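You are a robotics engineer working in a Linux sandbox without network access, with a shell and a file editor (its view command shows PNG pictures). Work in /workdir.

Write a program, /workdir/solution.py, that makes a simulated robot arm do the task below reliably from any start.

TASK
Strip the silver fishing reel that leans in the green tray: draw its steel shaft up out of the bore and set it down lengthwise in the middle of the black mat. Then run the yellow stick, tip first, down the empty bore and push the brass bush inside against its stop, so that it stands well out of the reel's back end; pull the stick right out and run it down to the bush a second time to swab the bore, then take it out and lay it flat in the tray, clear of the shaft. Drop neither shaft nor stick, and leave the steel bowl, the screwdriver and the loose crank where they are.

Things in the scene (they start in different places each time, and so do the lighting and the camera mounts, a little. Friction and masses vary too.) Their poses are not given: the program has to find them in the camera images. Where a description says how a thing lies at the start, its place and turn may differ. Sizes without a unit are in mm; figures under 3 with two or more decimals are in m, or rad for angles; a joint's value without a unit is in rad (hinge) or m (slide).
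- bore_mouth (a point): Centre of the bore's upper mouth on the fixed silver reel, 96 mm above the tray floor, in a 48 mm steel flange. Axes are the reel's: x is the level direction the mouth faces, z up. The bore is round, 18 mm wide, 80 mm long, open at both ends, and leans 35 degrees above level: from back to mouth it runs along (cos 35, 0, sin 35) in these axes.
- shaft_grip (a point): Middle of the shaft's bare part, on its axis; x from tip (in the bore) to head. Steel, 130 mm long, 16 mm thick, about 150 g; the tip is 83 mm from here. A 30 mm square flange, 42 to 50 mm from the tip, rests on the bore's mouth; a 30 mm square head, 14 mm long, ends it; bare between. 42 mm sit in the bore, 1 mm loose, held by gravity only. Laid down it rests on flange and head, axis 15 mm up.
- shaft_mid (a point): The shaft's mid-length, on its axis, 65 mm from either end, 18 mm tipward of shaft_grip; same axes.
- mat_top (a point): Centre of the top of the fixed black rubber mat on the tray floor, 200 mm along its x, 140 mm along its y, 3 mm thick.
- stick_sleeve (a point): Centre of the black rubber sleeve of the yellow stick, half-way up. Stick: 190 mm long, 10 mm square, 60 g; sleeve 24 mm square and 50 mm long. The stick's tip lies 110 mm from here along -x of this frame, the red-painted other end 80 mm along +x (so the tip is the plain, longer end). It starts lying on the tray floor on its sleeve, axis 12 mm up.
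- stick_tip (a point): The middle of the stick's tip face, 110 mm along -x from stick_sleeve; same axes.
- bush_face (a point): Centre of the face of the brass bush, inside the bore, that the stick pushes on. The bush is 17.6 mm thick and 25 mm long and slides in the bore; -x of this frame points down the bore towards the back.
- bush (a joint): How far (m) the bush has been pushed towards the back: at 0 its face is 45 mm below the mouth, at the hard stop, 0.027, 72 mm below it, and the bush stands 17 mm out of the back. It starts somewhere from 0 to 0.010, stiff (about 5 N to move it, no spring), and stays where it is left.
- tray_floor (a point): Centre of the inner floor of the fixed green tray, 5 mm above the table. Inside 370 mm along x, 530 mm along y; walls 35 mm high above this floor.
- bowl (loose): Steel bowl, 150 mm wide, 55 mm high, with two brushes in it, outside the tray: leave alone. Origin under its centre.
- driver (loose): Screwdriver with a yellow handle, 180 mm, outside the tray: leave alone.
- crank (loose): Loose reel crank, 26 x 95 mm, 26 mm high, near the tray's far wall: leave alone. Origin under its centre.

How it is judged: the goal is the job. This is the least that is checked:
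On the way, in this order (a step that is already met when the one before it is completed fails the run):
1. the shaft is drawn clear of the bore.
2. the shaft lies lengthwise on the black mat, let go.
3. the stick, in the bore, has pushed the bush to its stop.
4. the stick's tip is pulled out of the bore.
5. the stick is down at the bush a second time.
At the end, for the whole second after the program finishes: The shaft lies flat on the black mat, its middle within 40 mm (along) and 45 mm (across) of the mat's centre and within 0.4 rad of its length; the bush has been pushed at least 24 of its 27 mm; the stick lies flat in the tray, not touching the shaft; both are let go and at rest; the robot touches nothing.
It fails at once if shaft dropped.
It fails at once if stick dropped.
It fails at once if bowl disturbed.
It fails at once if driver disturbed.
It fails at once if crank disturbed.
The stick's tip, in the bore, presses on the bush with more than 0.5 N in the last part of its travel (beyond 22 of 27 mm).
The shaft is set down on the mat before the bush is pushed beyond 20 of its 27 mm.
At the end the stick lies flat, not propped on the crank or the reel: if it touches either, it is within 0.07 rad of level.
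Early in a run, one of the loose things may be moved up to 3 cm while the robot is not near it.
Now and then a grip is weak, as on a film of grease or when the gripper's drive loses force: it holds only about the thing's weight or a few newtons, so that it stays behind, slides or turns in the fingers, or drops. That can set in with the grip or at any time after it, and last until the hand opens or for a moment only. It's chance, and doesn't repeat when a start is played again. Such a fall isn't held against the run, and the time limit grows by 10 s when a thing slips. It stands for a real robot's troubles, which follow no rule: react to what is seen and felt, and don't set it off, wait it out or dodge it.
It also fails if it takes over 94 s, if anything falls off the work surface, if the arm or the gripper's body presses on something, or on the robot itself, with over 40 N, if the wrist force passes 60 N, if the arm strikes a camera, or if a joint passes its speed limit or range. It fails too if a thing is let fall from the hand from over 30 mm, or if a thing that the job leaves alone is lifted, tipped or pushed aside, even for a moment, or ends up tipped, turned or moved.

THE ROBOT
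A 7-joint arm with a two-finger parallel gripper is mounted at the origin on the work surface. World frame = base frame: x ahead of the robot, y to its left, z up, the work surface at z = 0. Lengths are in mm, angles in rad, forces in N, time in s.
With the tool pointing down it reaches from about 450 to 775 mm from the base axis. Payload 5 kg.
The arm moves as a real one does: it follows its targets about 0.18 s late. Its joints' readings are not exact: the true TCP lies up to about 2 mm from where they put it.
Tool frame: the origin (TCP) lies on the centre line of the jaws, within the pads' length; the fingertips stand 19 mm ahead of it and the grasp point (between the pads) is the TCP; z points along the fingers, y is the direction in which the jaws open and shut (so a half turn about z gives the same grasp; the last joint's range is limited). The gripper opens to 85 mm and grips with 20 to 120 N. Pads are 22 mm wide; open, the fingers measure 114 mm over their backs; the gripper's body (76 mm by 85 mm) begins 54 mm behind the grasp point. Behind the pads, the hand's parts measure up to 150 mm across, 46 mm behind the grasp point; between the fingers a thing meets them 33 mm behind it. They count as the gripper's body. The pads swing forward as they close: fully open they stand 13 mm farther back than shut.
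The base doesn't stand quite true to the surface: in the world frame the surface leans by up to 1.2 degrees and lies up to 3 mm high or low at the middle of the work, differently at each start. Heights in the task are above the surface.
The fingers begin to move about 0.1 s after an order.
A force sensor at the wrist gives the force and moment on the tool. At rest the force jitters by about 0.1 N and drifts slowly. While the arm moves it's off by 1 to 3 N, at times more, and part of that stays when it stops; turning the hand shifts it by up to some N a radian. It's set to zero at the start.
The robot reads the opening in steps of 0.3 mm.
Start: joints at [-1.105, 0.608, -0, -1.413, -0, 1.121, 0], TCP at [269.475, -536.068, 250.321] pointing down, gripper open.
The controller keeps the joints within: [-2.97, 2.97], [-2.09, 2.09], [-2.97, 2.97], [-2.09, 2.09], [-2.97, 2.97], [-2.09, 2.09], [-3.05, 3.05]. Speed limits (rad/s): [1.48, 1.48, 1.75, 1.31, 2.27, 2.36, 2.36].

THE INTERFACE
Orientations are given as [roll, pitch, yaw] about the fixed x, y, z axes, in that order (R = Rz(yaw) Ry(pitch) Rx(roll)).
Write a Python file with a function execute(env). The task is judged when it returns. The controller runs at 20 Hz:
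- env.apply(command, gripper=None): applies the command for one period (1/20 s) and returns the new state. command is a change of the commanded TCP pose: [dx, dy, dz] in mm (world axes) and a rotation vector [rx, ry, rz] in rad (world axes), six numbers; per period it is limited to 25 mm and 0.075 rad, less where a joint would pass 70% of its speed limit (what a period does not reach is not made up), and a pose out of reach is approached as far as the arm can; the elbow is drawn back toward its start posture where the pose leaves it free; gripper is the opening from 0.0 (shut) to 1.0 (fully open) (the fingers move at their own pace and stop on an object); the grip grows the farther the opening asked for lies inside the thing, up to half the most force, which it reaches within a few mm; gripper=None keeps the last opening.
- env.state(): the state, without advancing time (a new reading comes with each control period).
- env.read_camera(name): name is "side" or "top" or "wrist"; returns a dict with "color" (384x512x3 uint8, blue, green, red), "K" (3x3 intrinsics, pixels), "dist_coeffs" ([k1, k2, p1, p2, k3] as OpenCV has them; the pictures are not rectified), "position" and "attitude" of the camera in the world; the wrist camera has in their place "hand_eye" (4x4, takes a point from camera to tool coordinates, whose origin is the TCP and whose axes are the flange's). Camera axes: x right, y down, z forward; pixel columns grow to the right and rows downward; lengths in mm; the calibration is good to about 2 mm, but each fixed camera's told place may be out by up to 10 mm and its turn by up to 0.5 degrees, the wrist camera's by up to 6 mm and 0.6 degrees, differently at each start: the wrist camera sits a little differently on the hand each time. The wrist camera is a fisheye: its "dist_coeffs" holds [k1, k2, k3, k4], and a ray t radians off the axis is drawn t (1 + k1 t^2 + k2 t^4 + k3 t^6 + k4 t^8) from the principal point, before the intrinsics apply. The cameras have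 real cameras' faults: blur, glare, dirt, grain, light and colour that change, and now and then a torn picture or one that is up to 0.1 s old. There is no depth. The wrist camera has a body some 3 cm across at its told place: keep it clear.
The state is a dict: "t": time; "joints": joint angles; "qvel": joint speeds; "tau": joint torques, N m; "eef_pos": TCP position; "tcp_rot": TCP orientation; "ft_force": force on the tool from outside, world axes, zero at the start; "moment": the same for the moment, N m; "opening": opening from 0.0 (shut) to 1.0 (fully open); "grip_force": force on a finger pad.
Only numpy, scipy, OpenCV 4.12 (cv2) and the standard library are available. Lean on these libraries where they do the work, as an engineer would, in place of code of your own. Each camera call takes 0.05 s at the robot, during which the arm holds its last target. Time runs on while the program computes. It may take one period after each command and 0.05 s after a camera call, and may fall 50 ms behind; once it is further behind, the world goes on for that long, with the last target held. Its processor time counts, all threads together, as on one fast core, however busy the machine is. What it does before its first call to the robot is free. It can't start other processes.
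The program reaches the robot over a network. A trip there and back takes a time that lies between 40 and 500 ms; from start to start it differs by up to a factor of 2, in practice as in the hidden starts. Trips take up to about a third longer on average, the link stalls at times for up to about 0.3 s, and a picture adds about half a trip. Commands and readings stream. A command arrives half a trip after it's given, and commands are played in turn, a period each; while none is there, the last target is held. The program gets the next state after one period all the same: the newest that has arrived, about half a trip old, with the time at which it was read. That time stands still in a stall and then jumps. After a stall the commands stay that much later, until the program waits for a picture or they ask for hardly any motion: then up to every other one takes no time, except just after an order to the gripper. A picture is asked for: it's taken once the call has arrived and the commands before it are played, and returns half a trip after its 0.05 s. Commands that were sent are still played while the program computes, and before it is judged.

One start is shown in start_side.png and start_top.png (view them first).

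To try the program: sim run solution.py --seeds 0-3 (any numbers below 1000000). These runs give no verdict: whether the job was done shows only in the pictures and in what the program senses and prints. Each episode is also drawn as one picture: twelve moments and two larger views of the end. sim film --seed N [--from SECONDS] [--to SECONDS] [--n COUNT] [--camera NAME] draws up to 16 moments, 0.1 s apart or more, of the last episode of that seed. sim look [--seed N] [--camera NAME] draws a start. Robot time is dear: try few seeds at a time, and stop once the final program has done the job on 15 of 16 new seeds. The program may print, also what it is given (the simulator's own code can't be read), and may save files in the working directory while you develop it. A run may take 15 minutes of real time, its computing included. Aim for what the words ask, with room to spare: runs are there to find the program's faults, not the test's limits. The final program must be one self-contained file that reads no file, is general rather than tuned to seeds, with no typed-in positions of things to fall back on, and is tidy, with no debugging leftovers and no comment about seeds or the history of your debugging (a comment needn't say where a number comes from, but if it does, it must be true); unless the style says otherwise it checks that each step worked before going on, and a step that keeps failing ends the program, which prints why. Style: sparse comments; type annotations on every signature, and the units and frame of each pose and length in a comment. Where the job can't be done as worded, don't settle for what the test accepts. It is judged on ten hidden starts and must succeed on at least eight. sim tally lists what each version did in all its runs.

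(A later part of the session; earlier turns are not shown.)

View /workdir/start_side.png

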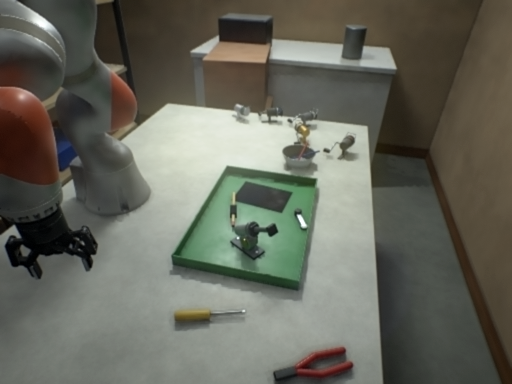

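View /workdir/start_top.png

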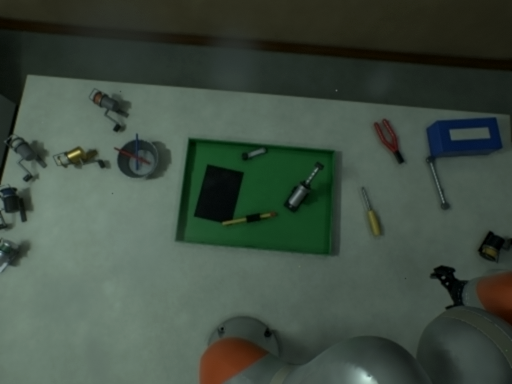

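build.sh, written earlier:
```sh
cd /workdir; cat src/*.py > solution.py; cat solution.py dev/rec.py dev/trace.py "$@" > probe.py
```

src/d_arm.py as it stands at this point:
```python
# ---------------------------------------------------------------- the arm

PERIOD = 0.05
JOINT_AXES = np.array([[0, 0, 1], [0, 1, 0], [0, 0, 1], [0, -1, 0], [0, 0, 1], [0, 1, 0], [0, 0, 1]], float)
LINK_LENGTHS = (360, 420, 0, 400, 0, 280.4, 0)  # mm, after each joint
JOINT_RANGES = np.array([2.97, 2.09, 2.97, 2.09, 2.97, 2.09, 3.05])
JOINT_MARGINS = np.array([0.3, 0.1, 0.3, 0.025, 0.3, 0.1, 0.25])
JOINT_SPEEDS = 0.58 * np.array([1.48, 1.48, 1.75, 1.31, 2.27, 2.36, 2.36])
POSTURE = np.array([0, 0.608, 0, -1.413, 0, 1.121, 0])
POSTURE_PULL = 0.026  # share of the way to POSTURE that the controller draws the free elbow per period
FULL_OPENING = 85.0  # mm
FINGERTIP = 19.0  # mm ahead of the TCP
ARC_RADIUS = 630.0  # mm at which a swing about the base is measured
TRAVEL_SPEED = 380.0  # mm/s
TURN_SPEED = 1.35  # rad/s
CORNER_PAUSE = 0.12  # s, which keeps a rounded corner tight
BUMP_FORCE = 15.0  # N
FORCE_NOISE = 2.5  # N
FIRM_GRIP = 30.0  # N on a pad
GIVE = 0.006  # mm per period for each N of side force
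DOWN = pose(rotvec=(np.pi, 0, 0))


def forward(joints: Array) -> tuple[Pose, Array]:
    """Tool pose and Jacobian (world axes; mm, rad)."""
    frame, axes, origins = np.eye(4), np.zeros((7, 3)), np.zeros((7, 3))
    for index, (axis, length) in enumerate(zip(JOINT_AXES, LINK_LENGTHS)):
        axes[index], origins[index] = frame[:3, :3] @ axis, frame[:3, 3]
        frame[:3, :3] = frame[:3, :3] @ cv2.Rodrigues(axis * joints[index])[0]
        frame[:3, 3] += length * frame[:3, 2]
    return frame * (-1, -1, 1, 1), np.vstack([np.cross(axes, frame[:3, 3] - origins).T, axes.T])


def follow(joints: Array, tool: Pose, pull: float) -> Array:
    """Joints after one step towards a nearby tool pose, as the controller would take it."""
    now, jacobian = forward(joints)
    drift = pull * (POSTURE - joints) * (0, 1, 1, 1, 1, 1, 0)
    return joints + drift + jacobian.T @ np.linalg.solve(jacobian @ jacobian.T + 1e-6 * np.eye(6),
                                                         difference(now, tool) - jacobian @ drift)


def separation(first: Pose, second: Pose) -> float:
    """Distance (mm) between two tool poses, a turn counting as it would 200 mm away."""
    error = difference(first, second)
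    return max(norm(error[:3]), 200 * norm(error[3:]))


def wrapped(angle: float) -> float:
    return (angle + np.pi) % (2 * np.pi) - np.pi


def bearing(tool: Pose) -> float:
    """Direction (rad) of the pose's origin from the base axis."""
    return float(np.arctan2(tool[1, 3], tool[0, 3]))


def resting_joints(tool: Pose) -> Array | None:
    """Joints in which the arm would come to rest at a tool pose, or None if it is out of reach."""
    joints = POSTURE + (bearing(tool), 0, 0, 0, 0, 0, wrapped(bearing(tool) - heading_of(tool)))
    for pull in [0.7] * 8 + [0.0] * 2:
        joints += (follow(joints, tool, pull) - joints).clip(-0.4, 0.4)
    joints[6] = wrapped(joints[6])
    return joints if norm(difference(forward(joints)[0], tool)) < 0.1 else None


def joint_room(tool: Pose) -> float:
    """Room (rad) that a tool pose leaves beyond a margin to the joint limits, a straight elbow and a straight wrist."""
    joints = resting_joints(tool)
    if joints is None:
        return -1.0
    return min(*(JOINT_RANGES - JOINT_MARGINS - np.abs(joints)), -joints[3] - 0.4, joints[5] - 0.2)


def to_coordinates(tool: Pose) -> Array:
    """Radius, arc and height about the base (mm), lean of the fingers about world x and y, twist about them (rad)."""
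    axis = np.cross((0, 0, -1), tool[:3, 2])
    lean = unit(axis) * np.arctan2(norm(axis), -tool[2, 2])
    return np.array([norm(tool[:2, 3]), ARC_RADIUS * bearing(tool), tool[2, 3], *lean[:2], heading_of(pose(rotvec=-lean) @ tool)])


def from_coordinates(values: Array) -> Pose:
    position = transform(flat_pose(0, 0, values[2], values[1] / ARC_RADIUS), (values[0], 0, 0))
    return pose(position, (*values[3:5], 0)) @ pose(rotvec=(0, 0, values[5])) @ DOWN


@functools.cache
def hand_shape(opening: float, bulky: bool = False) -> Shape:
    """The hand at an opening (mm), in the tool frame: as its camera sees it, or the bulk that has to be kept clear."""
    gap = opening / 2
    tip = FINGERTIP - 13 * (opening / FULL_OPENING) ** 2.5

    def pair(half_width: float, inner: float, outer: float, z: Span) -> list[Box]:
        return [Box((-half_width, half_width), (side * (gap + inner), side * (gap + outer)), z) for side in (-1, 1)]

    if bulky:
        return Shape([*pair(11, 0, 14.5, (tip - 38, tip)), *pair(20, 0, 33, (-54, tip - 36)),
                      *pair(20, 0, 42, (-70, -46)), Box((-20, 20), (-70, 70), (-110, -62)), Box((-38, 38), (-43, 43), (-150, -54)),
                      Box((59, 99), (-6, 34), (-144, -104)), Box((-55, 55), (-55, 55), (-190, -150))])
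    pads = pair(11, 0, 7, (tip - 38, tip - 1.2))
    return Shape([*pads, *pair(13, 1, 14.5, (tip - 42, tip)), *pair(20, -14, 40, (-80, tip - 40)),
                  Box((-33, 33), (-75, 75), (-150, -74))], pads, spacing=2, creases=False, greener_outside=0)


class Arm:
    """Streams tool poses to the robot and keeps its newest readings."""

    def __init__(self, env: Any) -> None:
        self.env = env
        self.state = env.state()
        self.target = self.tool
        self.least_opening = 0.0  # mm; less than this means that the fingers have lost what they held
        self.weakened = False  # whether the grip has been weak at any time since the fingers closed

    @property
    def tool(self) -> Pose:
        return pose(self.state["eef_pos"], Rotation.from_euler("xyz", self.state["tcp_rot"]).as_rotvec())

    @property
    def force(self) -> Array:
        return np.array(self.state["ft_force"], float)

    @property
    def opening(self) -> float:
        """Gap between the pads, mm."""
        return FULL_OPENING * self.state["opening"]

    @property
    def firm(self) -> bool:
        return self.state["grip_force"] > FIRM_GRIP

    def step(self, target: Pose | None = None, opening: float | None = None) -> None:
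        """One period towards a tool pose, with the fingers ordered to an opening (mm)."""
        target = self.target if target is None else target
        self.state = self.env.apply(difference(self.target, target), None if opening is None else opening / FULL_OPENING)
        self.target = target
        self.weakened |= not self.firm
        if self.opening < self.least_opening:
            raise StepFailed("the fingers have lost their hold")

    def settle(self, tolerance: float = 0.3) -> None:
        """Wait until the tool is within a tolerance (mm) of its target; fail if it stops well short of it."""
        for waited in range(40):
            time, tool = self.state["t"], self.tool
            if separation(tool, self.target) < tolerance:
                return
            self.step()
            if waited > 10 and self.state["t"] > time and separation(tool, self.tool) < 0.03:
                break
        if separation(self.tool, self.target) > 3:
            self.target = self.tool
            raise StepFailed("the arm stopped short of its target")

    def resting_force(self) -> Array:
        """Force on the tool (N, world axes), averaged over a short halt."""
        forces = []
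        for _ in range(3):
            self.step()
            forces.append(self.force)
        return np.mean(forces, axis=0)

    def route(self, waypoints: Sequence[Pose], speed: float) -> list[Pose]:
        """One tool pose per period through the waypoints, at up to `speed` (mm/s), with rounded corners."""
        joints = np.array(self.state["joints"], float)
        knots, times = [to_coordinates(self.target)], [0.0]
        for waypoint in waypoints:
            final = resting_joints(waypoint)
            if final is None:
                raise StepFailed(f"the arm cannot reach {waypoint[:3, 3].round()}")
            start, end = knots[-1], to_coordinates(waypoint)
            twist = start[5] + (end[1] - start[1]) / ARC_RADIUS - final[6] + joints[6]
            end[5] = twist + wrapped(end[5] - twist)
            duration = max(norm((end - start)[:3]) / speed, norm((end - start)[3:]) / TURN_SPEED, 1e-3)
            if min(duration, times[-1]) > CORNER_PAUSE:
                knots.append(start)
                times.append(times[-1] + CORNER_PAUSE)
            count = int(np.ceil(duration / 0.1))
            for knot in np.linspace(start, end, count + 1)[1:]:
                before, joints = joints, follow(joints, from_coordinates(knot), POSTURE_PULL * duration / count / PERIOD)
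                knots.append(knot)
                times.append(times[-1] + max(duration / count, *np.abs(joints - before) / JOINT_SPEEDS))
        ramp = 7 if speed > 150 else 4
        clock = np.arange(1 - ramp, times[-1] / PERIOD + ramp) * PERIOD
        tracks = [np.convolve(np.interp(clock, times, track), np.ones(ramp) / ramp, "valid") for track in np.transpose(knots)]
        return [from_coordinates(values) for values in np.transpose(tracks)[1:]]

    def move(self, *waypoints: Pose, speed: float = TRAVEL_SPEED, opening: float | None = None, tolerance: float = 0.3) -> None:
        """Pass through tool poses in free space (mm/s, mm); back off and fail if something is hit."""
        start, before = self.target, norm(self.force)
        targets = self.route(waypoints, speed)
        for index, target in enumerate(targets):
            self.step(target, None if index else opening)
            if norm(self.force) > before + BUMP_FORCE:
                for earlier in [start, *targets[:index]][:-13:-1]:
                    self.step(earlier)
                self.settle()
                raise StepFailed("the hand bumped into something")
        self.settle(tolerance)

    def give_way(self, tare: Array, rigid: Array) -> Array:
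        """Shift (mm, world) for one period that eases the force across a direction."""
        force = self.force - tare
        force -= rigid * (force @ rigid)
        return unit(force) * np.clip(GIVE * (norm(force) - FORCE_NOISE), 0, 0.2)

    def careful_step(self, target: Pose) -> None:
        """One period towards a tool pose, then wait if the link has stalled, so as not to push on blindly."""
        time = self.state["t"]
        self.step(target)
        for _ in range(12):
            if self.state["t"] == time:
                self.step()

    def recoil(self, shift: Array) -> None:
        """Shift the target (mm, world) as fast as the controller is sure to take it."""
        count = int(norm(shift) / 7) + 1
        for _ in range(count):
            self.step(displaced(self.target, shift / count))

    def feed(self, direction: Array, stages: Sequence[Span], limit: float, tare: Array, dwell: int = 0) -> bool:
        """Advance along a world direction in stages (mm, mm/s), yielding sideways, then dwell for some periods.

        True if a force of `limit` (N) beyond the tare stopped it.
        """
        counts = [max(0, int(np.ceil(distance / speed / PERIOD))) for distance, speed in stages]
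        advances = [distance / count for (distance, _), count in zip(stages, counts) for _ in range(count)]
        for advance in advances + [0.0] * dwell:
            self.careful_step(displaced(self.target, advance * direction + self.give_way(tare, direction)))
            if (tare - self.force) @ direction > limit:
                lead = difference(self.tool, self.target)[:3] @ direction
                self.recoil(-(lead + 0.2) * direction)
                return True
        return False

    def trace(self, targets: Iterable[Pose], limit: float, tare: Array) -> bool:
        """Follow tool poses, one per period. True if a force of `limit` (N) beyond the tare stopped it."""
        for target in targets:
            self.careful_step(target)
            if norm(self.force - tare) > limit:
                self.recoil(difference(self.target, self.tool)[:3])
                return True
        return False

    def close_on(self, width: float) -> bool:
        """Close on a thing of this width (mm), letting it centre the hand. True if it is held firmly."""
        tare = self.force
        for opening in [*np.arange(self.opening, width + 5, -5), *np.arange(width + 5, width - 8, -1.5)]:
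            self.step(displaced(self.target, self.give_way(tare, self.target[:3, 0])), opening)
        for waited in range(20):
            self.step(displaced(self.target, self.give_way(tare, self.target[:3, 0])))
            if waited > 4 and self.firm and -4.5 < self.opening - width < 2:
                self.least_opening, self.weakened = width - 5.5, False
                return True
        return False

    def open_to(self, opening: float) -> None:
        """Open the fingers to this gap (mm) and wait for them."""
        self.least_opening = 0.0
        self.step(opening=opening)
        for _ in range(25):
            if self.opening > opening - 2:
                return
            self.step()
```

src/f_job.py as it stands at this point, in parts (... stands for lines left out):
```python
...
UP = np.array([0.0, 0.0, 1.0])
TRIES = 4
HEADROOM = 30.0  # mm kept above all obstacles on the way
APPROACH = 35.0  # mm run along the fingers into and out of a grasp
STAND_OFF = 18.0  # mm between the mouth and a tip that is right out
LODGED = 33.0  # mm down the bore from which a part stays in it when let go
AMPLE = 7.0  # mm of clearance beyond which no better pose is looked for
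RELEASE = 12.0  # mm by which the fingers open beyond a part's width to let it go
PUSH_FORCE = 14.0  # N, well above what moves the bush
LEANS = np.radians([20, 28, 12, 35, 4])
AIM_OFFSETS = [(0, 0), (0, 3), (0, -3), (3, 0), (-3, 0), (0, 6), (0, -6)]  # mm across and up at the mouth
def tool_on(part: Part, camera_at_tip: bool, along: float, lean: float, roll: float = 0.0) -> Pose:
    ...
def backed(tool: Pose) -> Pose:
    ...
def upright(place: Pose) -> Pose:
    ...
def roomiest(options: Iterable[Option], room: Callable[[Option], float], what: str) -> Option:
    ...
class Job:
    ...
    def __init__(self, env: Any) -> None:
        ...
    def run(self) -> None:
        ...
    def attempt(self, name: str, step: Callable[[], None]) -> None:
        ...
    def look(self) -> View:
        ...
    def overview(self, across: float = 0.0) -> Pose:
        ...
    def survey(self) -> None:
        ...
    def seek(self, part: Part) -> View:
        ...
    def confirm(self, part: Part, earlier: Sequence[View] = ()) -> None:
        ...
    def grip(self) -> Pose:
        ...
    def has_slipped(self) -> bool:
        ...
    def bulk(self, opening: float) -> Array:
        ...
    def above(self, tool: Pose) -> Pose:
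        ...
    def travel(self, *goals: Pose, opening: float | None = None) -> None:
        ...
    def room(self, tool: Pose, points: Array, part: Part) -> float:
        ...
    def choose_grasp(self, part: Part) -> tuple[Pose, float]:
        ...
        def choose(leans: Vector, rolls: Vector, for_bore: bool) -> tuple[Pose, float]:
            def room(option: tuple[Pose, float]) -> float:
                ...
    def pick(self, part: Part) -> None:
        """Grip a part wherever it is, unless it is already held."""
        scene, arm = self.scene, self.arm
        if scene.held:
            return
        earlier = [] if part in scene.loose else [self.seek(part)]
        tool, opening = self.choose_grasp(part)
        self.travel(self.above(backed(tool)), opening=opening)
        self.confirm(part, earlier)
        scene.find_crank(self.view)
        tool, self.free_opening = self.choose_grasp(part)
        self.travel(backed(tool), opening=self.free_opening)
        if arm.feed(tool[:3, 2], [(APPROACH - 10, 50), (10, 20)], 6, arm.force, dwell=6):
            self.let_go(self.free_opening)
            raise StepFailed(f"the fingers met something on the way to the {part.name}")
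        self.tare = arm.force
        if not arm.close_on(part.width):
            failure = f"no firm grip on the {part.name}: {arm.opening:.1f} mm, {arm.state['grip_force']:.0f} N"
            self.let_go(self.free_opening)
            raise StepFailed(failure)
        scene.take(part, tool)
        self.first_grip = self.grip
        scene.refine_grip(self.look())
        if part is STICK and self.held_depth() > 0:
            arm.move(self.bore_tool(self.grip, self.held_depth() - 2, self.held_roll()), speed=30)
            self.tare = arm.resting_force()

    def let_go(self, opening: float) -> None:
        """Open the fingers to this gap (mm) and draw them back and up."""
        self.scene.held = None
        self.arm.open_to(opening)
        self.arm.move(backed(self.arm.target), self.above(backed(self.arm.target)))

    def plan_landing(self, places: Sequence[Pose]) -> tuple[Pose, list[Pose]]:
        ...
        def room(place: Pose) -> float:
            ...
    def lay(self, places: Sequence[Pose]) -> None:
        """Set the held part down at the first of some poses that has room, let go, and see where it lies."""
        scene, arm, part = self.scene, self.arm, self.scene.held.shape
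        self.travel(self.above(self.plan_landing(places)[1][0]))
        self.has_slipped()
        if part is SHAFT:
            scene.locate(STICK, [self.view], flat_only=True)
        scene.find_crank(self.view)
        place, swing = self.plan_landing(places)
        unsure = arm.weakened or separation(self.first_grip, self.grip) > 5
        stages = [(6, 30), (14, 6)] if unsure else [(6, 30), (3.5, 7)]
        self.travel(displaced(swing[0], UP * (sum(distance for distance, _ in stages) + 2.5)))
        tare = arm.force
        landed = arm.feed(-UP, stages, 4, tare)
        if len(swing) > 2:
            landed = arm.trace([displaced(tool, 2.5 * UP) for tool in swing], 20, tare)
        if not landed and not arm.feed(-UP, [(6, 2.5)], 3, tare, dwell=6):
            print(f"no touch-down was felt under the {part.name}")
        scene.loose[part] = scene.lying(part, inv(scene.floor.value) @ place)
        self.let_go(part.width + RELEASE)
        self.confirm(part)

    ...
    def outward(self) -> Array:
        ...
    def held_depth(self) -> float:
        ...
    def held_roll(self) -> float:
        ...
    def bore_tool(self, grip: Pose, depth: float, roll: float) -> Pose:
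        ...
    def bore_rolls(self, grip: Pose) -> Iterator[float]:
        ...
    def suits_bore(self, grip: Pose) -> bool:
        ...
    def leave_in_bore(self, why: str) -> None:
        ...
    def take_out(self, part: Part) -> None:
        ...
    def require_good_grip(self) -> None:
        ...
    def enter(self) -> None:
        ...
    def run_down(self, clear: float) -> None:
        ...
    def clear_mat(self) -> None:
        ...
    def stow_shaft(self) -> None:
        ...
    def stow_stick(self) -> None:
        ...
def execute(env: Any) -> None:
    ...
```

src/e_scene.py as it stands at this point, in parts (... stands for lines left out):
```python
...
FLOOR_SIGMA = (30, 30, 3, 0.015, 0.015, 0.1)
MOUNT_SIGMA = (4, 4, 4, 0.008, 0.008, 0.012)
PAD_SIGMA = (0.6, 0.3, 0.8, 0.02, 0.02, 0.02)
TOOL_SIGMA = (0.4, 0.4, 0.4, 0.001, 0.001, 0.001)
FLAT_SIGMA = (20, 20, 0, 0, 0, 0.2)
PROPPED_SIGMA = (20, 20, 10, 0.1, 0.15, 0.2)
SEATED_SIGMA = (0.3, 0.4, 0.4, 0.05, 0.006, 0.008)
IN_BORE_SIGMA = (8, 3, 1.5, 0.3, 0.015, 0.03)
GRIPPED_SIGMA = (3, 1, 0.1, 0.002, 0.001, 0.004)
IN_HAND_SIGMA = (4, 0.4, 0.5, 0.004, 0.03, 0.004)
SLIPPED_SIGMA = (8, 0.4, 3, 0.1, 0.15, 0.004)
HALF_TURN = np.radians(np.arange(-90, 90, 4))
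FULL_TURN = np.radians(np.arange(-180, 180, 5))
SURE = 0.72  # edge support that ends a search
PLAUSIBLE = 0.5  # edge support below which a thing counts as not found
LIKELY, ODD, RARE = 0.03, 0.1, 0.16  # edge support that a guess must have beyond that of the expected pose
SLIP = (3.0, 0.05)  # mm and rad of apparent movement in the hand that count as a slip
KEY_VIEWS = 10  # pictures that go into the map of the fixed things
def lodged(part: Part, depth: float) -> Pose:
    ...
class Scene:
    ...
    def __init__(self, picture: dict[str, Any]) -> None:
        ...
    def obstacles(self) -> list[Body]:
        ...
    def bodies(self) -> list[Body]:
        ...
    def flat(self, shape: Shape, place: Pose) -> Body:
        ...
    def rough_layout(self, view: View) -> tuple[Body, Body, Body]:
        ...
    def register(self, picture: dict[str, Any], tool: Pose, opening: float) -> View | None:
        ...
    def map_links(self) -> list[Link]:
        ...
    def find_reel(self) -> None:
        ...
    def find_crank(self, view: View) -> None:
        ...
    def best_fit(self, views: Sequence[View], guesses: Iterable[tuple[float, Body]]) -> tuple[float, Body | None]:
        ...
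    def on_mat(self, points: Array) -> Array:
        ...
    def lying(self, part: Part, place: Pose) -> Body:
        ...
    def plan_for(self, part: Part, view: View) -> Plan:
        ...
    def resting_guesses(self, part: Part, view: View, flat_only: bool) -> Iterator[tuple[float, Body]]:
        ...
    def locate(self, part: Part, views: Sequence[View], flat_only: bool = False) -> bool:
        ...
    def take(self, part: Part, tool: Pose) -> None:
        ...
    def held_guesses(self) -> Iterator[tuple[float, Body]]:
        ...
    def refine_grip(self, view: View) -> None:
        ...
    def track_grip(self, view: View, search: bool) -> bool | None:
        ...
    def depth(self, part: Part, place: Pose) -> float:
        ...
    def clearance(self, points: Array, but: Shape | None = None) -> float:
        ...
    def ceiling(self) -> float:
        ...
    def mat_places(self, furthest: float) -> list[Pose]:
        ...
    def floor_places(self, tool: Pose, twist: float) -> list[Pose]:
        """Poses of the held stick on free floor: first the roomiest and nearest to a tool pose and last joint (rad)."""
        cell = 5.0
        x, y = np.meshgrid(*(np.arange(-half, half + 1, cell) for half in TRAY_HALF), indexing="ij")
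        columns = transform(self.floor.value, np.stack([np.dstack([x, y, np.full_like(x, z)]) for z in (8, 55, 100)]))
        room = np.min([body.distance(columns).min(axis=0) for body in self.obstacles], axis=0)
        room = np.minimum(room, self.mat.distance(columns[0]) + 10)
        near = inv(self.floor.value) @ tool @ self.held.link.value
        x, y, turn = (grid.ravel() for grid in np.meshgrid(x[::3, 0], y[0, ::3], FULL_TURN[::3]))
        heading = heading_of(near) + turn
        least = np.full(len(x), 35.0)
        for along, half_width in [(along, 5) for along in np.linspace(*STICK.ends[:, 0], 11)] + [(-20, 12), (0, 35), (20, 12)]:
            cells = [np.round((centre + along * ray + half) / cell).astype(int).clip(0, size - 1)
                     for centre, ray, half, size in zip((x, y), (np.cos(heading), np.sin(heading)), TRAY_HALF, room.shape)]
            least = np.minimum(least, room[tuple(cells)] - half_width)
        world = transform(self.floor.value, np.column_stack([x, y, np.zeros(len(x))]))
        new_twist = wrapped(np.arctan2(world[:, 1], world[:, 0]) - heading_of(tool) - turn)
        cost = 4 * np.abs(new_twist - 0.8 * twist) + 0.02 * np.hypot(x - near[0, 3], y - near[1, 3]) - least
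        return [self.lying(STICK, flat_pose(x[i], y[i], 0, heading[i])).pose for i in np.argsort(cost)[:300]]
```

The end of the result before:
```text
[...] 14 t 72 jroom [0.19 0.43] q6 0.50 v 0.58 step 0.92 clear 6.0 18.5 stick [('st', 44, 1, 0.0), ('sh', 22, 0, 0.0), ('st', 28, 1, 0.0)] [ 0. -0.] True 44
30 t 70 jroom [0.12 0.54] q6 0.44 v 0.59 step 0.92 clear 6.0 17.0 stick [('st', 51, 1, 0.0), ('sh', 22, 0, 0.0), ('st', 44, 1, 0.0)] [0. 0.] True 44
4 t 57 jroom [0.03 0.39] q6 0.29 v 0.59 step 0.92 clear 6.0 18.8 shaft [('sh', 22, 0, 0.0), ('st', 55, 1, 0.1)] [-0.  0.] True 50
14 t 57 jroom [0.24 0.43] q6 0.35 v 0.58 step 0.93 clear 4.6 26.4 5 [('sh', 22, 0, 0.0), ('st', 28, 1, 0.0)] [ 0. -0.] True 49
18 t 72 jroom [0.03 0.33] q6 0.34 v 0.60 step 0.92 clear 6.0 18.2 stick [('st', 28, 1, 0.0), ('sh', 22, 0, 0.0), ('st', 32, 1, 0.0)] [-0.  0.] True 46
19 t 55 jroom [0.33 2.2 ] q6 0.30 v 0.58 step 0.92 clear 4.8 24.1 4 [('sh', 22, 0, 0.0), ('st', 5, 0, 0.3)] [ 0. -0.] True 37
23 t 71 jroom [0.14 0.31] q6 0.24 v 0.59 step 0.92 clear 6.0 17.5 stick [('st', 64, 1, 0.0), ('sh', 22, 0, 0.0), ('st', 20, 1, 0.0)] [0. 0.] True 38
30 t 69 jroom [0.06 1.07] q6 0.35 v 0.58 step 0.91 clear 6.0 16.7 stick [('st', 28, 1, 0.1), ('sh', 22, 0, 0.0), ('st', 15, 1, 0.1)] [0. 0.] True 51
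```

```bash
cd /workdir; sed -i 's/0.3, 0.025, 0.3/0.3, 0.035, 0.3/' src/d_arm.py; cat >> dev/trace.py <<'E'
_save=Rec.save
def _save2(s):
    w=[x[2] for x in s.log];g=None;out=[];n=0
    for c,gg,r in s.log:
        if gg is not None: g=gg*85;n=0
        n+=1
        if g is not None and g<20 and n>8 and r['grip_force']<40: out.append((r['t'],r['grip_force'],r['opening']*85))
    if out: print('WEAK',np.array(out)[[0,len(out)//2,-1]].ravel())
    _save(s)
Rec.save=_save2
E
sh dev/build.sh; sim run probe.py --seeds 5-8 | cut -c1-170
```

```text
seed 5: ran (62.8 s, 2.96 s of it while the program computed)
  peaks (forces smoothed over 0.04 s; joint_speed as a share of its limit): {'wrist_N': 29.0, 'joint_speed': 0.58}
  printed:
      6.0-  6.5 cpu0.45 find_reel: [ 480.41 -169.23   95.28] -0.18 sup 0.69 mount [-3.08  4.16 -1.95  0.12  0.09 -0.9 ]
      6.5-  6.5 cpu0.02 best_fit: stick sup 0.90 sig 20.0/0.0 dev [-3.41  1.19  0.   -0.   -0.   -0.32]
      6.6-  6.6 cpu0.02 choose_grasp: [ 537.59 -208.44  122.71   -0.02   -0.2    -0.17] open 38.0 room 22 cam@tip False
      8.8-  8.8 cpu0.02 best_fit: shaft sup 0.82 sig 0.3/0.4 dev [-0.17 -0.09  0.17  0.69 -0.01 -0.34]
      8.9-  8.9 cpu0.01 choose_grasp: [ 537.42 -208.17  123.54   -0.02   -0.2    -0.17] open 38.0 room 22 cam@tip False
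     11.2- 12.1 cpu0.02 close_on: 13.7 59N F [-0.8  -0.14  3.02] err [-0.07  0.05 -0.08]
     12.4- 12.7 cpu0.01 feed: [10 40] stop=False axial 3.1 side 2.6
     13.3- 13.3 cpu0.01 best_fit: shaft sup 1.00 sig 4.0/0.5 dev [-0.5   0.03  0.08  0.05  1.05  0.09]
     13.1- 13.3 cpu0.04 has_slipped: False tip in bore [-32.82   0.25   0.7 ] tool dev [-0.24 -0.15  0.39]
     14.9- 15.0 cpu0.02 best_fit: shaft sup 1.00 sig 4.0/0.5 dev [-0.47  0.04  0.08  0.07  0.78  0.12]
     14.7- 15.0 cpu0.07 has_slipped: False tip in bore [17.67  0.04  0.85] tool dev [-0.09  0.07  0.15]
     16.8- 17.4 cpu0.09 has_slipped: False tip in bore [-20.92 207.67  90.19] tool dev [-0.21 -0.12  0.34]
     17.4- 17.8 cpu0.30 best_fit: stick sup 0.86 sig 20.0/0.0 dev [-2.78  0.71  0.    0.   -0.   -0.09]
     19.8- 21.3 cpu0.03 feed: [6.  2.5] stop=True axial 9.4 side 0.8
     23.3- 23.3 cpu0.03 choose_grasp: [608.24 169.35  30.22  -0.29  -0.18  -1.05] open 46.0 room 45 cam@tip True
     25.4- 25.4 cpu0.02 best_fit: stick sup 0.89 sig 20.0/0.0 dev [-1.12 -0.1   0.   -0.   -0.   -0.09]
     25.6- 25.6 cpu0.03 choose_grasp: [607.88 168.34  30.85  -0.29  -0.18  -1.05] open 46.0 room 46 cam@tip True
     28.1- 29.0 cpu0.02 close_on: 22.2 58N F [-3.64  0.62  7.13] err [-0.07  0.    0.02]
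     32.8- 32.8 cpu0.02 best_fit: stick sup 0.92 sig 4.0/0.5 dev [ 0.55  0.65 -0.21  0.02 -2.99  0.13]
     33.1- 33.1 cpu0.02 best_fit: stick sup 0.89 sig 4.0/0.5 dev [ 0.59  0.65 -0.21  0.02 -2.98  0.13]
     32.5- 33.1 cpu0.15 has_slipped: True tip in bore [18.67  1.81 -6.12] tool dev [0.01 0.23 0.4 ]
     35.2- 39.5 cpu0.08 feed: [38.  40.  27.5 18.   8.5  5. ] stop=True axial 16.0 side 4.0
     40.5- 40.5 cpu0.02 best_fit: stick sup 0.96 sig 4.0/0.5 dev [-0.72 -0.09  0.05  0.03  2.53 -0.04]
     40.0- 40.5 cpu0.10 has_slipped: False tip in bore [-71.83  -0.42   0.33] tool dev [-0.23 -0.1  -0.15]
     41.3- 41.3 cpu0.01 best_fit: stick sup 0.88 sig 4.0/0.5 dev [-0.05 -0.04 -0.03  0.02 -0.15 -0.06]
     41.1- 41.3 cpu0.04 has_slipped: False tip in bore [-62.4   -0.39   0.07] tool dev [-0.08 -0.16  0.24]
     43.4- 43.4 cpu0.01 best_fit: stick sup 0.94 sig 4.0/0.5 dev [-0.01 -0.   -0.04  0.03 -0.17  0.04]
     43.1- 43.4 cpu0.04 has_slipped: False tip in bore [17.48 -0.12  0.1 ] tool dev [0.42 0.07 0.46]
     45.5- 48.7 cpu0.06 feed: [59.  40.   6.5 18.   8.5  5. ] stop=True axial 16.6 side 5.0
     49.2- 49.2 cpu0.02 best_fit: stick sup 0.91 sig 4.0/0.5 dev [-0.73 -0.08  0.05  0.03  2.51 -0.04]
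     48.9- 49.2 cpu0.05 has_slipped: False tip in bore [-71.9   -0.33  -0.13] tool dev [-0.3  -0.24  0.17]
     50.0- 50.0 cpu0.01 best_fit: stick sup 0.86 sig 4.0/0.5 dev [-0.14 -0.01 -0.04  0.02  0.02 -0.05]
     49.8- 50.0 cpu0.05 has_slipped: False tip in bore [-62.39  -0.28  -0.03] tool dev [-0.08 -0.21  0.26]
     52.0- 52.0 cpu0.01 best_fit: stick sup 0.94 sig 4.0/0.5 dev [ 0.02 -0.01 -0.04  0.03 -0.13  0.04]
     51.8- 52.0 cpu0.05 has_slipped: False tip in bore [17.97 -0.02  0.01] tool dev [0.37 0.05 0.45]
     54.5- 54.5 cpu0.02 best_fit: stick sup 0.86 sig 4.0/0.5 dev [ 0.01 -0.03 -0.02  0.01 -0.1   0.01]
     54.0- 54.5 cpu0.04 has_slipped: False tip in bore [ 76.03 -51.56  16.53] tool dev [0.49 0.18 0.38]
     58.7- 59.3 cpu0.01 feed: [6.  2.5] stop=True axial 12.7 side 3.3
     61.4- 61.4 cpu0.02 best_fit: stick sup 0.95 sig 20.0/0.0 dev [-0.   -0.54  0.    0.   -0.   -0.08]
    job done
    WEAK [29.82  8.72 23.56 29.87  4.95 23.83 29.87  4.95 23.83]
    saved data/r90306.pkl
seed 6: ran (75.81 s, 3.17 s of it while the program computed)
  peaks (forces smoothed over 0.04 s; joint_speed as a share of its limit): {'wrist_N': 20.19, 'joint_speed': 0.57}
  printed:
      6.2-  6.5 cpu0.29 find_reel: [574.   -60.98 101.96] -0.11 sup 0.75 mount [-3.36 -1.69  4.15  0.15  0.24 -0.11]
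      6.5-  6.8 cpu0.30 best_fit: stick sup 0.96 sig 20.0/0.0 dev [1.84 4.36 0.   0.   0.   1.78]
      6.9-  6.9 cpu0.02 choose_grasp: [606.05 -67.3  129.33  -0.02  -0.2   -0.11] open 38.0 room 22 cam@tip False
      9.0-  9.0 cpu0.02 best_fit: shaft sup 0.88 sig 0.3/0.4 dev [-0.06  0.39 -0.19  1.53 -0.32 -0.21]
      9.1-  9.1 cpu0.01 choose_grasp: [606.22 -66.19 128.96  -0.02  -0.2   -0.11] open 38.0 room 22 cam@tip False
     11.4- 12.2 cpu0.02 close_on: 13.7 59N F [-0.56  0.54  2.96] err [-0.07 -0.03 -0.07]
     13.5- 13.5 cpu0.02 best_fit: shaft sup 0.98 sig 4.0/0.5 dev [-0.92  0.02 -0.07  0.    1.95  0.08]
     13.3- 13.5 cpu0.05 has_slipped: False tip in bore [-31.84  -0.05   0.57] tool dev [-0.4   0.21 -0.1 ]
     15.0- 15.1 cpu0.01 best_fit: shaft sup 0.95 sig 4.0/0.5 dev [-0.66  0.02 -0.21 -0.05  1.03  0.2 ]
     14.8- 15.1 cpu0.06 has_slipped: False tip in bore [17.74 -0.09  0.49] tool dev [-0.14  0.18 -0.09]
     17.0- 17.0 cpu0.02 best_fit: shaft sup 0.94 sig 4.0/0.5 dev [ 0.73 -0.06 -0.16 -0.    0.46  0.09]
     16.7- 17.0 cpu0.07 has_slipped: False tip in bore [-64.78 140.49 124.14] tool dev [ 0.08 -0.18 -0.1 ]
     17.0- 17.0 cpu0.02 best_fit: stick sup 0.81 sig 20.0/0.0 dev [-1.24  0.01  0.    0.    0.    0.06]
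     19.1- 20.4 cpu0.02 feed: [6.  2.5] stop=True axial 9.9 side 2.3
     22.4- 22.4 cpu0.03 choose_grasp: [652.47 180.55  30.84   0.11   0.34   2.82] open 46.0 room 27 cam@tip True
     25.7- 25.7 cpu0.02 best_fit: stick sup 0.98 sig 20.0/0.0 dev [ 0.46 -1.74  0.   -0.    0.    0.24]
     25.8- 25.8 cpu0.03 choose_grasp: [651.9  179.58  31.     0.11   0.34   2.83] open 46.0 room 29 cam@tip True
     28.3- 29.3 cpu0.02 close_on: 22.2 60N F [ 0.03 -0.98  3.33] err [-0.08  0.01 -0.13]
     32.7- 32.7 cpu0.02 best_fit: stick sup 0.93 sig 4.0/0.5 dev [ 0.13  0.25  0.26 -0.   -0.4   0.2 ]
     32.3- 32.7 cpu0.10 has_slipped: False tip in bore [-80.94   8.8  130.97] tool dev [-0.05  0.02  0.2 ]
    no touch-down was felt under the stick
     41.1- 41.1 cpu0.02 best_fit: stick sup 0.89 sig 20.0/0.0 dev [ 0.01  0.18  0.   -0.    0.    0.06]
    41.1 s, pushing the bush: the stick was held badly and has been laid down
     41.1- 41.2 cpu0.03 choose_grasp: [ 481.08 -190.81   31.81    0.34    0.09    1.79] open 46.0 room 43 cam@tip True
     42.1- 42.1 cpu0.02 best_fit: stick sup 0.91 sig 20.0/0.0 dev [ 0.08 -0.03 -0.   -0.   -0.    0.1 ]
     42.2- 42.2 cpu0.03 choose_grasp: [ 481.09 -190.92   31.81    0.34    0.09    1.79] open 46.0 room 43 cam@tip True
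     44.7- 45.7 cpu0.02 close_on: 22.5 58N F [-1.37 -1.07  8.51] err [-0.03 -0.03 -0.  ]
     48.7- 48.7 cpu0.02 best_fit: stick sup 0.89 sig 4.0/0.5 dev [ 0.1   0.14  0.25 -0.05 -0.04  0.04]
     48.5- 48.7 cpu0.05 has_slipped: False tip in bore [18.41 -0.36  0.61] tool dev [-0.3  -0.53 -0.47]
     50.8- 54.6 cpu0.07 feed: [38.  40.  27.5 18.   8.5  5. ] stop=True axial 17.4 side 2.6
     55.1- 55.1 cpu0.01 best_fit: stick sup 0.92 sig 4.0/0.5 dev [-0.1   0.1   0.12 -0.   -0.94  0.07]
     54.9- 55.1 cpu0.05 has_slipped: False tip in bore [-72.3    0.56  -0.36] tool dev [-0.62  0.08 -0.63]
     56.0- 56.0 cpu0.02 best_fit: stick sup 0.92 sig 4.0/0.5 dev [-0.24  0.12  0.1  -0.01 -1.08  0.04]
     55.7- 56.0 cpu0.05 has_slipped: False tip in bore [-62.57   0.44   0.06] tool dev [-0.52 -0.16 -0.83]
     58.0- 58.0 cpu0.02 best_fit: stick sup 0.87 sig 4.0/0.5 dev [ 0.05 -0.    0.31 -0.05 -0.13  0.05]
     57.8- 58.0 cpu0.05 has_slipped: False tip in bore [17.67  0.42 -0.18] tool dev [-0.09 -0.08 -0.37]
     60.1- 63.3 cpu0.06 feed: [59.  40.   6.5 18.   8.5  5. ] stop=True axial 16.4 side 1.8
     63.8- 63.8 cpu0.01 best_fit: stick sup 0.92 sig 4.0/0.5 dev [-0.06  0.13  0.12  0.   -0.88  0.07]
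     63.6- 63.8 cpu0.04 has_slipped: False tip in bore [-72.23   0.22  -0.23] tool dev [-0.67  0.15 -0.61]
     64.6- 64.6 cpu0.01 best_fit: stick sup 0.89 sig 4.0/0.5 dev [-0.15  0.14  0.1  -0.01 -0.95  0.04]
     64.4- 64.6 cpu0.04 has_slipped: False tip in bore [-62.51   0.2   -0.02] tool dev [-0.57  0.12 -0.66]
     66.6- 66.6 cpu0.01 best_fit: stick sup 0.89 sig 4.0/0.5 dev [ 0.02  0.03  0.27 -0.06 -0.13  0.07]
     66.4- 66.6 cpu0.04 has_slipped: False tip in bore [18.02 -0.08  0.16] tool dev [-0.17 -0.24 -0.51]
     69.1- 69.1 cpu0.01 best_fit: stick sup 0.99 sig 4.0/0.5 dev [-0.29  0.29  0.2  -0.   -0.51  0.23]
     68.7- 69.1 cpu0.04 has_slipped: False tip in bore [-97.76  -0.13 142.39] tool dev [ 0.07 -0.03  0.62]
     71.2- 72.5 cpu0.02 feed: [6.  2.5] stop=True axial 8.7 side 0.9
     74.4- 74.4 cpu0.01 best_fit: stick sup 0.93 sig 20.0/0.0 dev [-0.11 -0.02  0.   -0.    0.   -0.26]
    job done
    WEAK [29.77 14.01 23.56 34.75 13.89 23.56 39.24 14.01 23.56]
    saved data/r32774.pkl
seed 7: ran (58.6 s, 2.84 s of it while the program computed)
  peaks (forces smoothed over 0.04 s; joint_speed as a share of its limit): {'wrist_N': 24.11, 'joint_speed': 0.58}
  printed:
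      5.7-  6.0 cpu0.30 find_reel: [513.92 -83.95  99.45] -0.11 sup 0.74 mount [ 0.52 -0.34  1.19  0.33  0.01 -0.19]
      6.0-  6.4 cpu0.30 best_fit: stick sup 0.92 sig 20.0/0.0 dev [ 2.66  0.33  0.    0.   -0.    1.26]
      6.4-  6.4 cpu0.02 choose_grasp: [ 548.32 -101.1   127.56   -0.     -0.21   -0.11] open 38.0 room 22 cam@tip False
      8.5-  8.5 cpu0.02 best_fit: shaft sup 0.81 sig 0.3/0.4 dev [ 0.05  0.06 -0.11  0.6   0.06 -0.32]
      8.6-  8.6 cpu0.01 choose_grasp: [ 548.42 -100.59  127.87   -0.     -0.21   -0.11] open 38.0 room 22 cam@tip False
     10.8- 11.8 cpu0.02 close_on: 13.7 59N F [0.   0.41 2.93] err [-0.07 -0.01 -0.08]
     13.0- 13.0 cpu0.02 best_fit: shaft sup 1.00 sig 4.0/0.5 dev [-0.62  0.16 -0.05  0.09  1.1  -0.02]
     12.8- 13.0 cpu0.05 has_slipped: False tip in bore [-32.5   -0.82   2.1 ] tool dev [-0.39  0.13  0.01]
     14.5- 14.5 cpu0.02 best_fit: shaft sup 1.00 sig 4.0/0.5 dev [-0.55  0.2   0.    0.02  0.66  0.08]
     14.3- 14.5 cpu0.07 has_slipped: False tip in bore [17.23 -0.85  2.01] tool dev [-0.45  0.08  0.06]
     16.8- 16.8 cpu0.02 best_fit: shaft sup 0.97 sig 4.0/0.5 dev [-0.87  0.23 -0.11  0.03  0.74  0.04]
     16.6- 16.8 cpu0.07 has_slipped: False tip in bore [ 29.64 237.63  53.08] tool dev [-0.19  0.15  0.07]
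     16.8- 16.8 cpu0.02 best_fit: stick sup 0.91 sig 20.0/0.0 dev [-1.11  1.93 -0.   -0.   -0.   -0.06]
     18.9- 20.1 cpu0.02 feed: [6.  2.5] stop=True axial 6.9 side 0.8
     22.0- 22.0 cpu0.03 choose_grasp: [584.29  52.36  31.29  -0.33   0.05  -1.73] open 46.0 room 20 cam@tip True
     24.6- 24.6 cpu0.02 best_fit: stick sup 1.00 sig 20.0/0.0 dev [ 0.18 -0.99 -0.   -0.   -0.    0.36]
     24.6- 24.6 cpu0.03 choose_grasp: [585.1   52.33  31.35  -0.33   0.05  -1.72] open 46.0 room 23 cam@tip True
     27.1- 28.1 cpu0.02 close_on: 22.2 58N F [-1.51  0.9   5.91] err [-0.08  0.05 -0.02]
     31.2- 31.2 cpu0.02 best_fit: stick sup 1.00 sig 4.0/0.5 dev [-0.52  0.37 -0.02  0.06 -1.72  0.14]
     31.0- 31.2 cpu0.10 has_slipped: False tip in bore [17.52 -0.06  0.02] tool dev [ 0.26 -0.06  0.01]
     33.3- 37.3 cpu0.08 feed: [38.  40.  27.5 18.   8.5  5. ] stop=True axial 17.3 side 2.2
     37.8- 37.8 cpu0.02 best_fit: stick sup 0.93 sig 4.0/0.5 dev [ 0.04 -0.01  0.07  0.03 -0.63  0.01]
     37.5- 37.8 cpu0.11 has_slipped: False tip in bore [-72.86  -0.16   0.12] tool dev [-0.17 -0.18 -0.39]
     38.5- 38.5 cpu0.02 best_fit: stick sup 0.96 sig 4.0/0.5 dev [-0.09 -0.02  0.1   0.04 -0.67  0.03]
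     38.4- 38.5 cpu0.05 has_slipped: False tip in bore [-63.17   0.07  -0.09] tool dev [-0.23  0.07  0.  ]
     40.6- 40.6 cpu0.02 best_fit: stick sup 1.00 sig 4.0/0.5 dev [-0.34 -0.04  0.04  0.05 -1.76  0.14]
     40.4- 40.6 cpu0.05 has_slipped: False tip in bore [17.76 -0.14 -0.09] tool dev [ 0.36 -0.23  0.17]
     42.7- 46.4 cpu0.07 feed: [59.  40.   6.5 18.   8.5  5. ] stop=True axial 17.7 side 2.2
     46.9- 46.9 cpu0.01 best_fit: stick sup 0.93 sig 4.0/0.5 dev [ 0.02 -0.01  0.08  0.03 -0.62  0.02]
     46.7- 46.9 cpu0.05 has_slipped: False tip in bore [-72.86   0.18   0.04] tool dev [-0.2   0.01 -0.17]
     47.7- 47.7 cpu0.01 best_fit: stick sup 0.96 sig 4.0/0.5 dev [-0.1  -0.02  0.1   0.04 -0.67  0.03]
     47.5- 47.7 cpu0.05 has_slipped: False tip in bore [-63.21   0.12   0.02] tool dev [-0.18 -0.05 -0.01]
     49.8- 49.8 cpu0.02 best_fit: stick sup 1.00 sig 4.0/0.5 dev [-0.34 -0.05  0.04  0.05 -1.75  0.14]
     49.6- 49.8 cpu0.05 has_slipped: False tip in bore [17.93 -0.05 -0.03] tool dev [ 0.33 -0.28  0.2 ]
     51.7- 51.7 cpu0.02 best_fit: stick sup 0.96 sig 4.0/0.5 dev [-0.01  0.09  0.07  0.06 -1.41  0.21]
     51.5- 51.7 cpu0.05 has_slipped: False tip in bore [  53.7  -114.02   38.91] tool dev [-0.   -0.07  0.02]
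     53.7- 55.2 cpu0.03 feed: [6.  2.5] stop=True axial 6.4 side 1.3
     57.2- 57.2 cpu0.02 best_fit: stick sup 0.94 sig 20.0/0.0 dev [-0.05  0.1  -0.    0.   -0.   -0.16]
    job done
    saved data/r62233.pkl
seed 8: ran (58.77 s, 3.21 s of it while the program computed)
  peaks (forces smoothed over 0.04 s; joint_speed as a share of its limit): {'wrist_N': 20.06, 'joint_speed': 0.51}
  printed:
      6.5-  6.8 cpu0.30 find_reel: [530.17  70.57 101.23] 0.63 sup 0.75 mount [ 1.36  1.38  0.75  0.31 -0.31 -0.05]
      6.8-  7.1 cpu0.29 best_fit: stick sup 0.91 sig 20.0/0.0 dev [-1.79 -2.25  0.   -0.   -0.    0.43]
      7.2-  7.2 cpu0.02 choose_grasp: [559.89  98.96 128.58   0.13  -0.17   0.62] open 38.0 room 22 cam@tip False
      9.2-  9.2 cpu0.02 best_fit: shaft sup 0.84 sig 0.3/0.4 dev [ 0.11 -0.3  -0.53 -0.63 -0.37  0.04]
      9.3-  9.3 cpu0.01 choose_grasp: [560.07  99.99 126.7    0.13  -0.17   0.64] open 38.0 room 22 cam@tip False
     11.8- 12.8 cpu0.02 close_on: 13.7 59N F [-0.32 -0.03  2.81] err [-0.06 -0.03 -0.07]
     13.8- 13.8 cpu0.01 best_fit: shaft sup 1.00 sig 4.0/0.5 dev [-0.75  0.16  0.03  0.08  1.4   0.05]
     13.6- 13.8 cpu0.04 has_slipped: False tip in bore [-32.31   0.51  -0.52] tool dev [-0.12 -0.01  0.02]
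     15.3- 15.4 cpu0.02 best_fit: shaft sup 0.99 sig 4.0/0.5 dev [-0.35  0.08 -0.01  0.06  0.89  0.15]
     15.1- 15.4 cpu0.07 has_slipped: False tip in bore [18.14  0.45 -0.37] tool dev [ 0.18  0.07 -0.1 ]
     17.4- 17.4 cpu0.02 best_fit: shaft sup 1.00 sig 4.0/0.5 dev [ 0.76  0.   -0.13  0.01  0.18  0.08]
     17.2- 17.4 cpu0.07 has_slipped: False tip in bore [-113.33  -76.58  159.45] tool dev [-0.08  0.21  0.09]
     17.4- 17.4 cpu0.02 best_fit: stick sup 0.86 sig 20.0/0.0 dev [ 0.9   0.16  0.    0.   -0.    1.03]
     19.6- 20.6 cpu0.02 feed: [6.  2.5] stop=True axial 4.3 side 2.4
     22.8- 23.1 cpu0.29 choose_grasp: [533.73 196.04  27.72   0.06  -0.2    0.28] open 46.0 room 2 cam@tip True
     25.0- 25.0 cpu0.02 best_fit: stick sup 0.97 sig 20.0/0.0 dev [-0.44  0.11  0.    0.   -0.   -0.76]
     25.1- 25.4 cpu0.28 choose_grasp: [533.98 195.78  27.83   0.06  -0.2    0.27] open 46.0 room 2 cam@tip True
     27.9- 28.8 cpu0.02 close_on: 22.5 58N F [-3.83 -1.39 10.24] err [-0.09 -0.01  0.22]
     32.9- 32.9 cpu0.02 best_fit: stick sup 0.98 sig 4.0/0.5 dev [-0.11 -0.02 -0.18  0.02 -0.57  0.16]
     32.6- 32.9 cpu0.09 has_slipped: False tip in bore [18.34  0.26  0.25] tool dev [-0.14  0.14 -0.12]
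     35.0- 38.6 cpu0.07 feed: [38.  40.  27.5 18.   8.5  5. ] stop=True axial 17.7 side 2.6
     38.9- 38.9 cpu0.02 best_fit: stick sup 1.00 sig 4.0/0.5 dev [-0.01  0.1  -0.06  0.01 -0.49  0.04]
     38.6- 38.9 cpu0.09 has_slipped: False tip in bore [-72.74  -0.49   0.13] tool dev [ 0.09 -0.09 -0.45]
     38.9- 39.2 cpu0.00 feed: [10 40] stop=False axial 0.2 side 1.3
     39.7- 39.7 cpu0.01 best_fit: stick sup 1.00 sig 4.0/0.5 dev [-0.12 -0.04 -0.06  0.01 -0.19  0.1 ]
     39.5- 39.7 cpu0.04 has_slipped: False tip in bore [-62.73  -0.09   0.42] tool dev [ 0.08  0.1  -0.48]
     42.0- 42.0 cpu0.01 best_fit: stick sup 1.00 sig 4.0/0.5 dev [-0.11 -0.04 -0.17  0.01 -0.45  0.06]
     41.8- 42.0 cpu0.04 has_slipped: False tip in bore [17.93 -0.07  0.15] tool dev [-0.11  0.07 -0.22]
     44.1- 47.2 cpu0.06 feed: [59.  40.   6.5 18.   8.5  5. ] stop=True axial 16.5 side 2.2
     47.4- 47.4 cpu0.01 best_fit: stick sup 1.00 sig 4.0/0.5 dev [-0.03  0.08 -0.06  0.01 -0.49  0.06]
     47.2- 47.4 cpu0.05 has_slipped: False tip in bore [-72.58  -0.48  -0.12] tool dev [-0.02 -0.1  -0.37]
     47.4- 47.6 cpu0.00 feed: [10 40] stop=False axial 0.6 side 1.5
     48.1- 48.1 cpu0.01 best_fit: stick sup 1.00 sig 4.0/0.5 dev [-0.12 -0.05 -0.06  0.01 -0.2   0.1 ]
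     48.0- 48.1 cpu0.05 has_slipped: False tip in bore [-62.6   -0.05   0.35] tool dev [ 0.04  0.03 -0.55]
     50.1- 50.1 cpu0.02 best_fit: stick sup 1.00 sig 4.0/0.5 dev [-0.1  -0.03 -0.18  0.01 -0.51  0.07]
     50.0- 50.1 cpu0.05 has_slipped: False tip in bore [17.88  0.04  0.05] tool dev [-0.07  0.12 -0.26]
     52.1- 52.1 cpu0.02 best_fit: stick sup 1.00 sig 4.0/0.5 dev [-0.15  0.49 -0.07 -0.03 -1.04  0.08]
     52.0- 52.1 cpu0.05 has_slipped: False tip in bore [ 66.5  -80.28  29.5 ] tool dev [0.11 0.29 0.14]
     54.2- 55.4 cpu0.02 feed: [6.  2.5] stop=True axial 7.0 side 2.8
     57.4- 57.4 cpu0.02 best_fit: stick sup 0.93 sig 20.0/0.0 dev [ 0.2   0.77 -0.    0.   -0.    0.  ]
    job done
    saved data/r20331.pkl
seed 5 drawn, picture: /workdir/pics/film_16_5.png
seed 6 drawn, picture: /workdir/pics/film_16_6.png
seed 7 drawn, picture: /workdir/pics/film_16_7.png
seed 8 drawn, picture: /workdir/pics/film_16_8.png
4 run
```

```bash
cd /workdir; python3 - <<'E'
s=open('src/f_job.py').read()
a=s.index('        if not arm.close_on(part.width):');b=s.index('        if part is STICK and self.held_depth() > 0')
s=s[:a]+'''        self.clasp(part, tool)
'''+s[b:]
s=s.replace('''    def let_go(''','''    def clasp(self, part: Part, tool: Pose) -> None:
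        """Close on the part that is between the fingers at this tool pose, a second time if the grip is weak."""
        scene, arm, resting = self.scene, self.arm, self.scene.loose[part]
        for _ in range(2):
            if arm.close_on(part.width):
                scene.take(part, tool)
                self.first_grip = self.grip
                scene.refine_grip(self.look())
                if arm.firm:
                    return
                scene.held, scene.loose[part] = None, resting
            print(f"bad grip on the {part.name}: {arm.opening:.1f} mm, {arm.state['grip_force']:.0f} N")
            arm.open_to(self.free_opening)
        self.let_go(self.free_opening)
        raise StepFailed(f"no firm grip on the {part.name}")

    def let_go(''',1)
s=s.replace('''        self.travel(self.above(self.plan_landing(places)[1][0]))
''','''        place, swing = self.plan_landing(places)
        self.travel(self.above(swing[0]))
''').replace('''        place, swing = self.plan_landing(places)
        unsure''','''        place, swing = self.plan_landing([place, *places])
        unsure''')
open('src/f_job.py','w').write(s)
s=open('src/e_scene.py').read()
s=s.replace('np.full(len(x), 35.0)','np.full(len(x), 28.0)').replace('0.02 * np.hypot','0.025 * np.hypot').replace('4 * np.abs(new_twist','6 * np.abs(new_twist')
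open('src/e_scene.py','w').write(s)
E
cat > dev/fault.py <<'E'

# FAULTS: list of (method, nth call, periods later, opening mm, periods)
_armed=[]
def _hook(name,nth,later,opening,dur):
    f=getattr(Job,name);n=[0]
    def g(self,*a,**k):
        n[0]+=1
        if n[0]==nth: _armed.append([later,opening,dur])
        return f(self,*a,**k)
    setattr(Job,name,g)
_apply=Rec.apply
def _apply2(s,c,gripper=None):
    if gripper is not None: s.g=gripper
    for a in _armed:
        a[0]-=1
        if a[0]==0: print('INJECT',s.state()['t'],s.state()['eef_pos'])
        if -a[2]<a[0]<=0 and s.g*85<20: gripper=a[1]/85
        elif -a[2]<=a[0]<=0: gripper=s.g;a[0]=-9999
    return _apply(s,c,gripper)
Rec.apply=_apply2
E
echo "_hook('lay',1,14,36,10)" > /tmp/h.py; sh dev/build.sh dev/fault.py /tmp/h.py; sim run probe.py --seeds 9 | cut -c1-170 | grep -v "has_slipped: False\|sig 4.0"
```

```text
seed 9: ran (71.35 s, 3.62 s of it while the program computed)
  peaks (forces smoothed over 0.04 s; joint_speed as a share of its limit): {'wrist_N': 22.94, 'joint_speed': 0.58}
  printed:
      5.9-  6.3 cpu0.28 find_reel: [ 569.9  -105.6    99.73] -0.19 sup 0.75 mount [-4.02 -1.83  1.29 -0.33  0.1  -0.53]
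      6.3-  6.6 cpu0.28 best_fit: stick sup 0.74 sig 20.0/0.0 dev [ 3.21  2.09 -0.   -0.   -0.    0.92]
      6.7-  6.7 cpu0.02 choose_grasp: [ 608.36 -115.7   126.68   -0.05   -0.19   -0.19] open 38.0 room 22 cam@tip False
      8.8-  8.8 cpu0.02 best_fit: shaft sup 0.88 sig 0.3/0.4 dev [-0.19 -0.06  0.47  1.09  0.5   0.04]
      8.9-  8.9 cpu0.01 choose_grasp: [ 608.27 -115.41  126.92   -0.04   -0.18   -0.18] open 38.0 room 22 cam@tip False
     11.2- 12.1 cpu0.02 close_on: 13.7 59N F [-0.49  1.15  3.25] err [-0.07 -0.06 -0.07]
     12.4- 12.6 cpu0.01 feed: [10 40] stop=False axial 2.5 side 2.8
    INJECT 15.4167 [632.09 -74.26 192.16]
    16.3 s, moving the shaft to the mat: the fingers have lost their hold
     19.9- 19.9 cpu0.02 choose_grasp: [575.65  31.86  29.99   0.19   0.3   -0.61] open 38.0 room 27 cam@tip False
     22.0- 22.0 cpu0.02 choose_grasp: [579.61  31.46  29.9    0.19   0.3   -0.61] open 38.0 room 27 cam@tip False
     24.5- 25.4 cpu0.02 close_on: 13.7 58N F [-1.01 -1.4   6.49] err [ 0.01  0.03 -0.07]
     27.7- 28.1 cpu0.31 best_fit: stick sup 0.60 sig 20.0/0.0 dev [-1.7   1.42  0.    0.    0.   -0.99]
     30.1- 31.2 cpu0.02 feed: [6.  2.5] stop=True axial 7.1 side 0.7
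     33.3- 33.3 cpu0.03 choose_grasp: [568.17 222.71  25.63   0.05   0.36   2.96] open 46.0 room 17 cam@tip True
     37.1- 37.1 cpu0.02 best_fit: stick sup 0.95 sig 20.0/0.0 dev [ 2.54 -2.95  0.    0.   -0.   -0.07]
     37.2- 37.2 cpu0.03 choose_grasp: [568.91 218.79  26.16   0.05   0.36   2.96] open 46.0 room 20 cam@tip True
     39.7- 40.6 cpu0.02 close_on: 22.5 58N F [ 0.21 -1.48  6.43] err [-0.04  0.02 -0.1 ]
     45.8- 49.6 cpu0.07 feed: [38.  40.  27.5 18.   8.5  5. ] stop=True axial 16.0 side 2.5
     55.0- 58.5 cpu0.06 feed: [59.  40.   6.5 18.   8.5  5. ] stop=True axial 16.8 side 2.4
     66.4- 68.0 cpu0.03 feed: [6.  2.5] stop=True axial 5.6 side 1.1
     69.9- 69.9 cpu0.01 best_fit: stick sup 0.88 sig 20.0/0.0 dev [-0.1  -0.25  0.   -0.    0.    0.02]
    job done
    saved data/r9453.pkl
seed 9 drawn, picture: /workdir/pics/film_17_9.png
1 run
```

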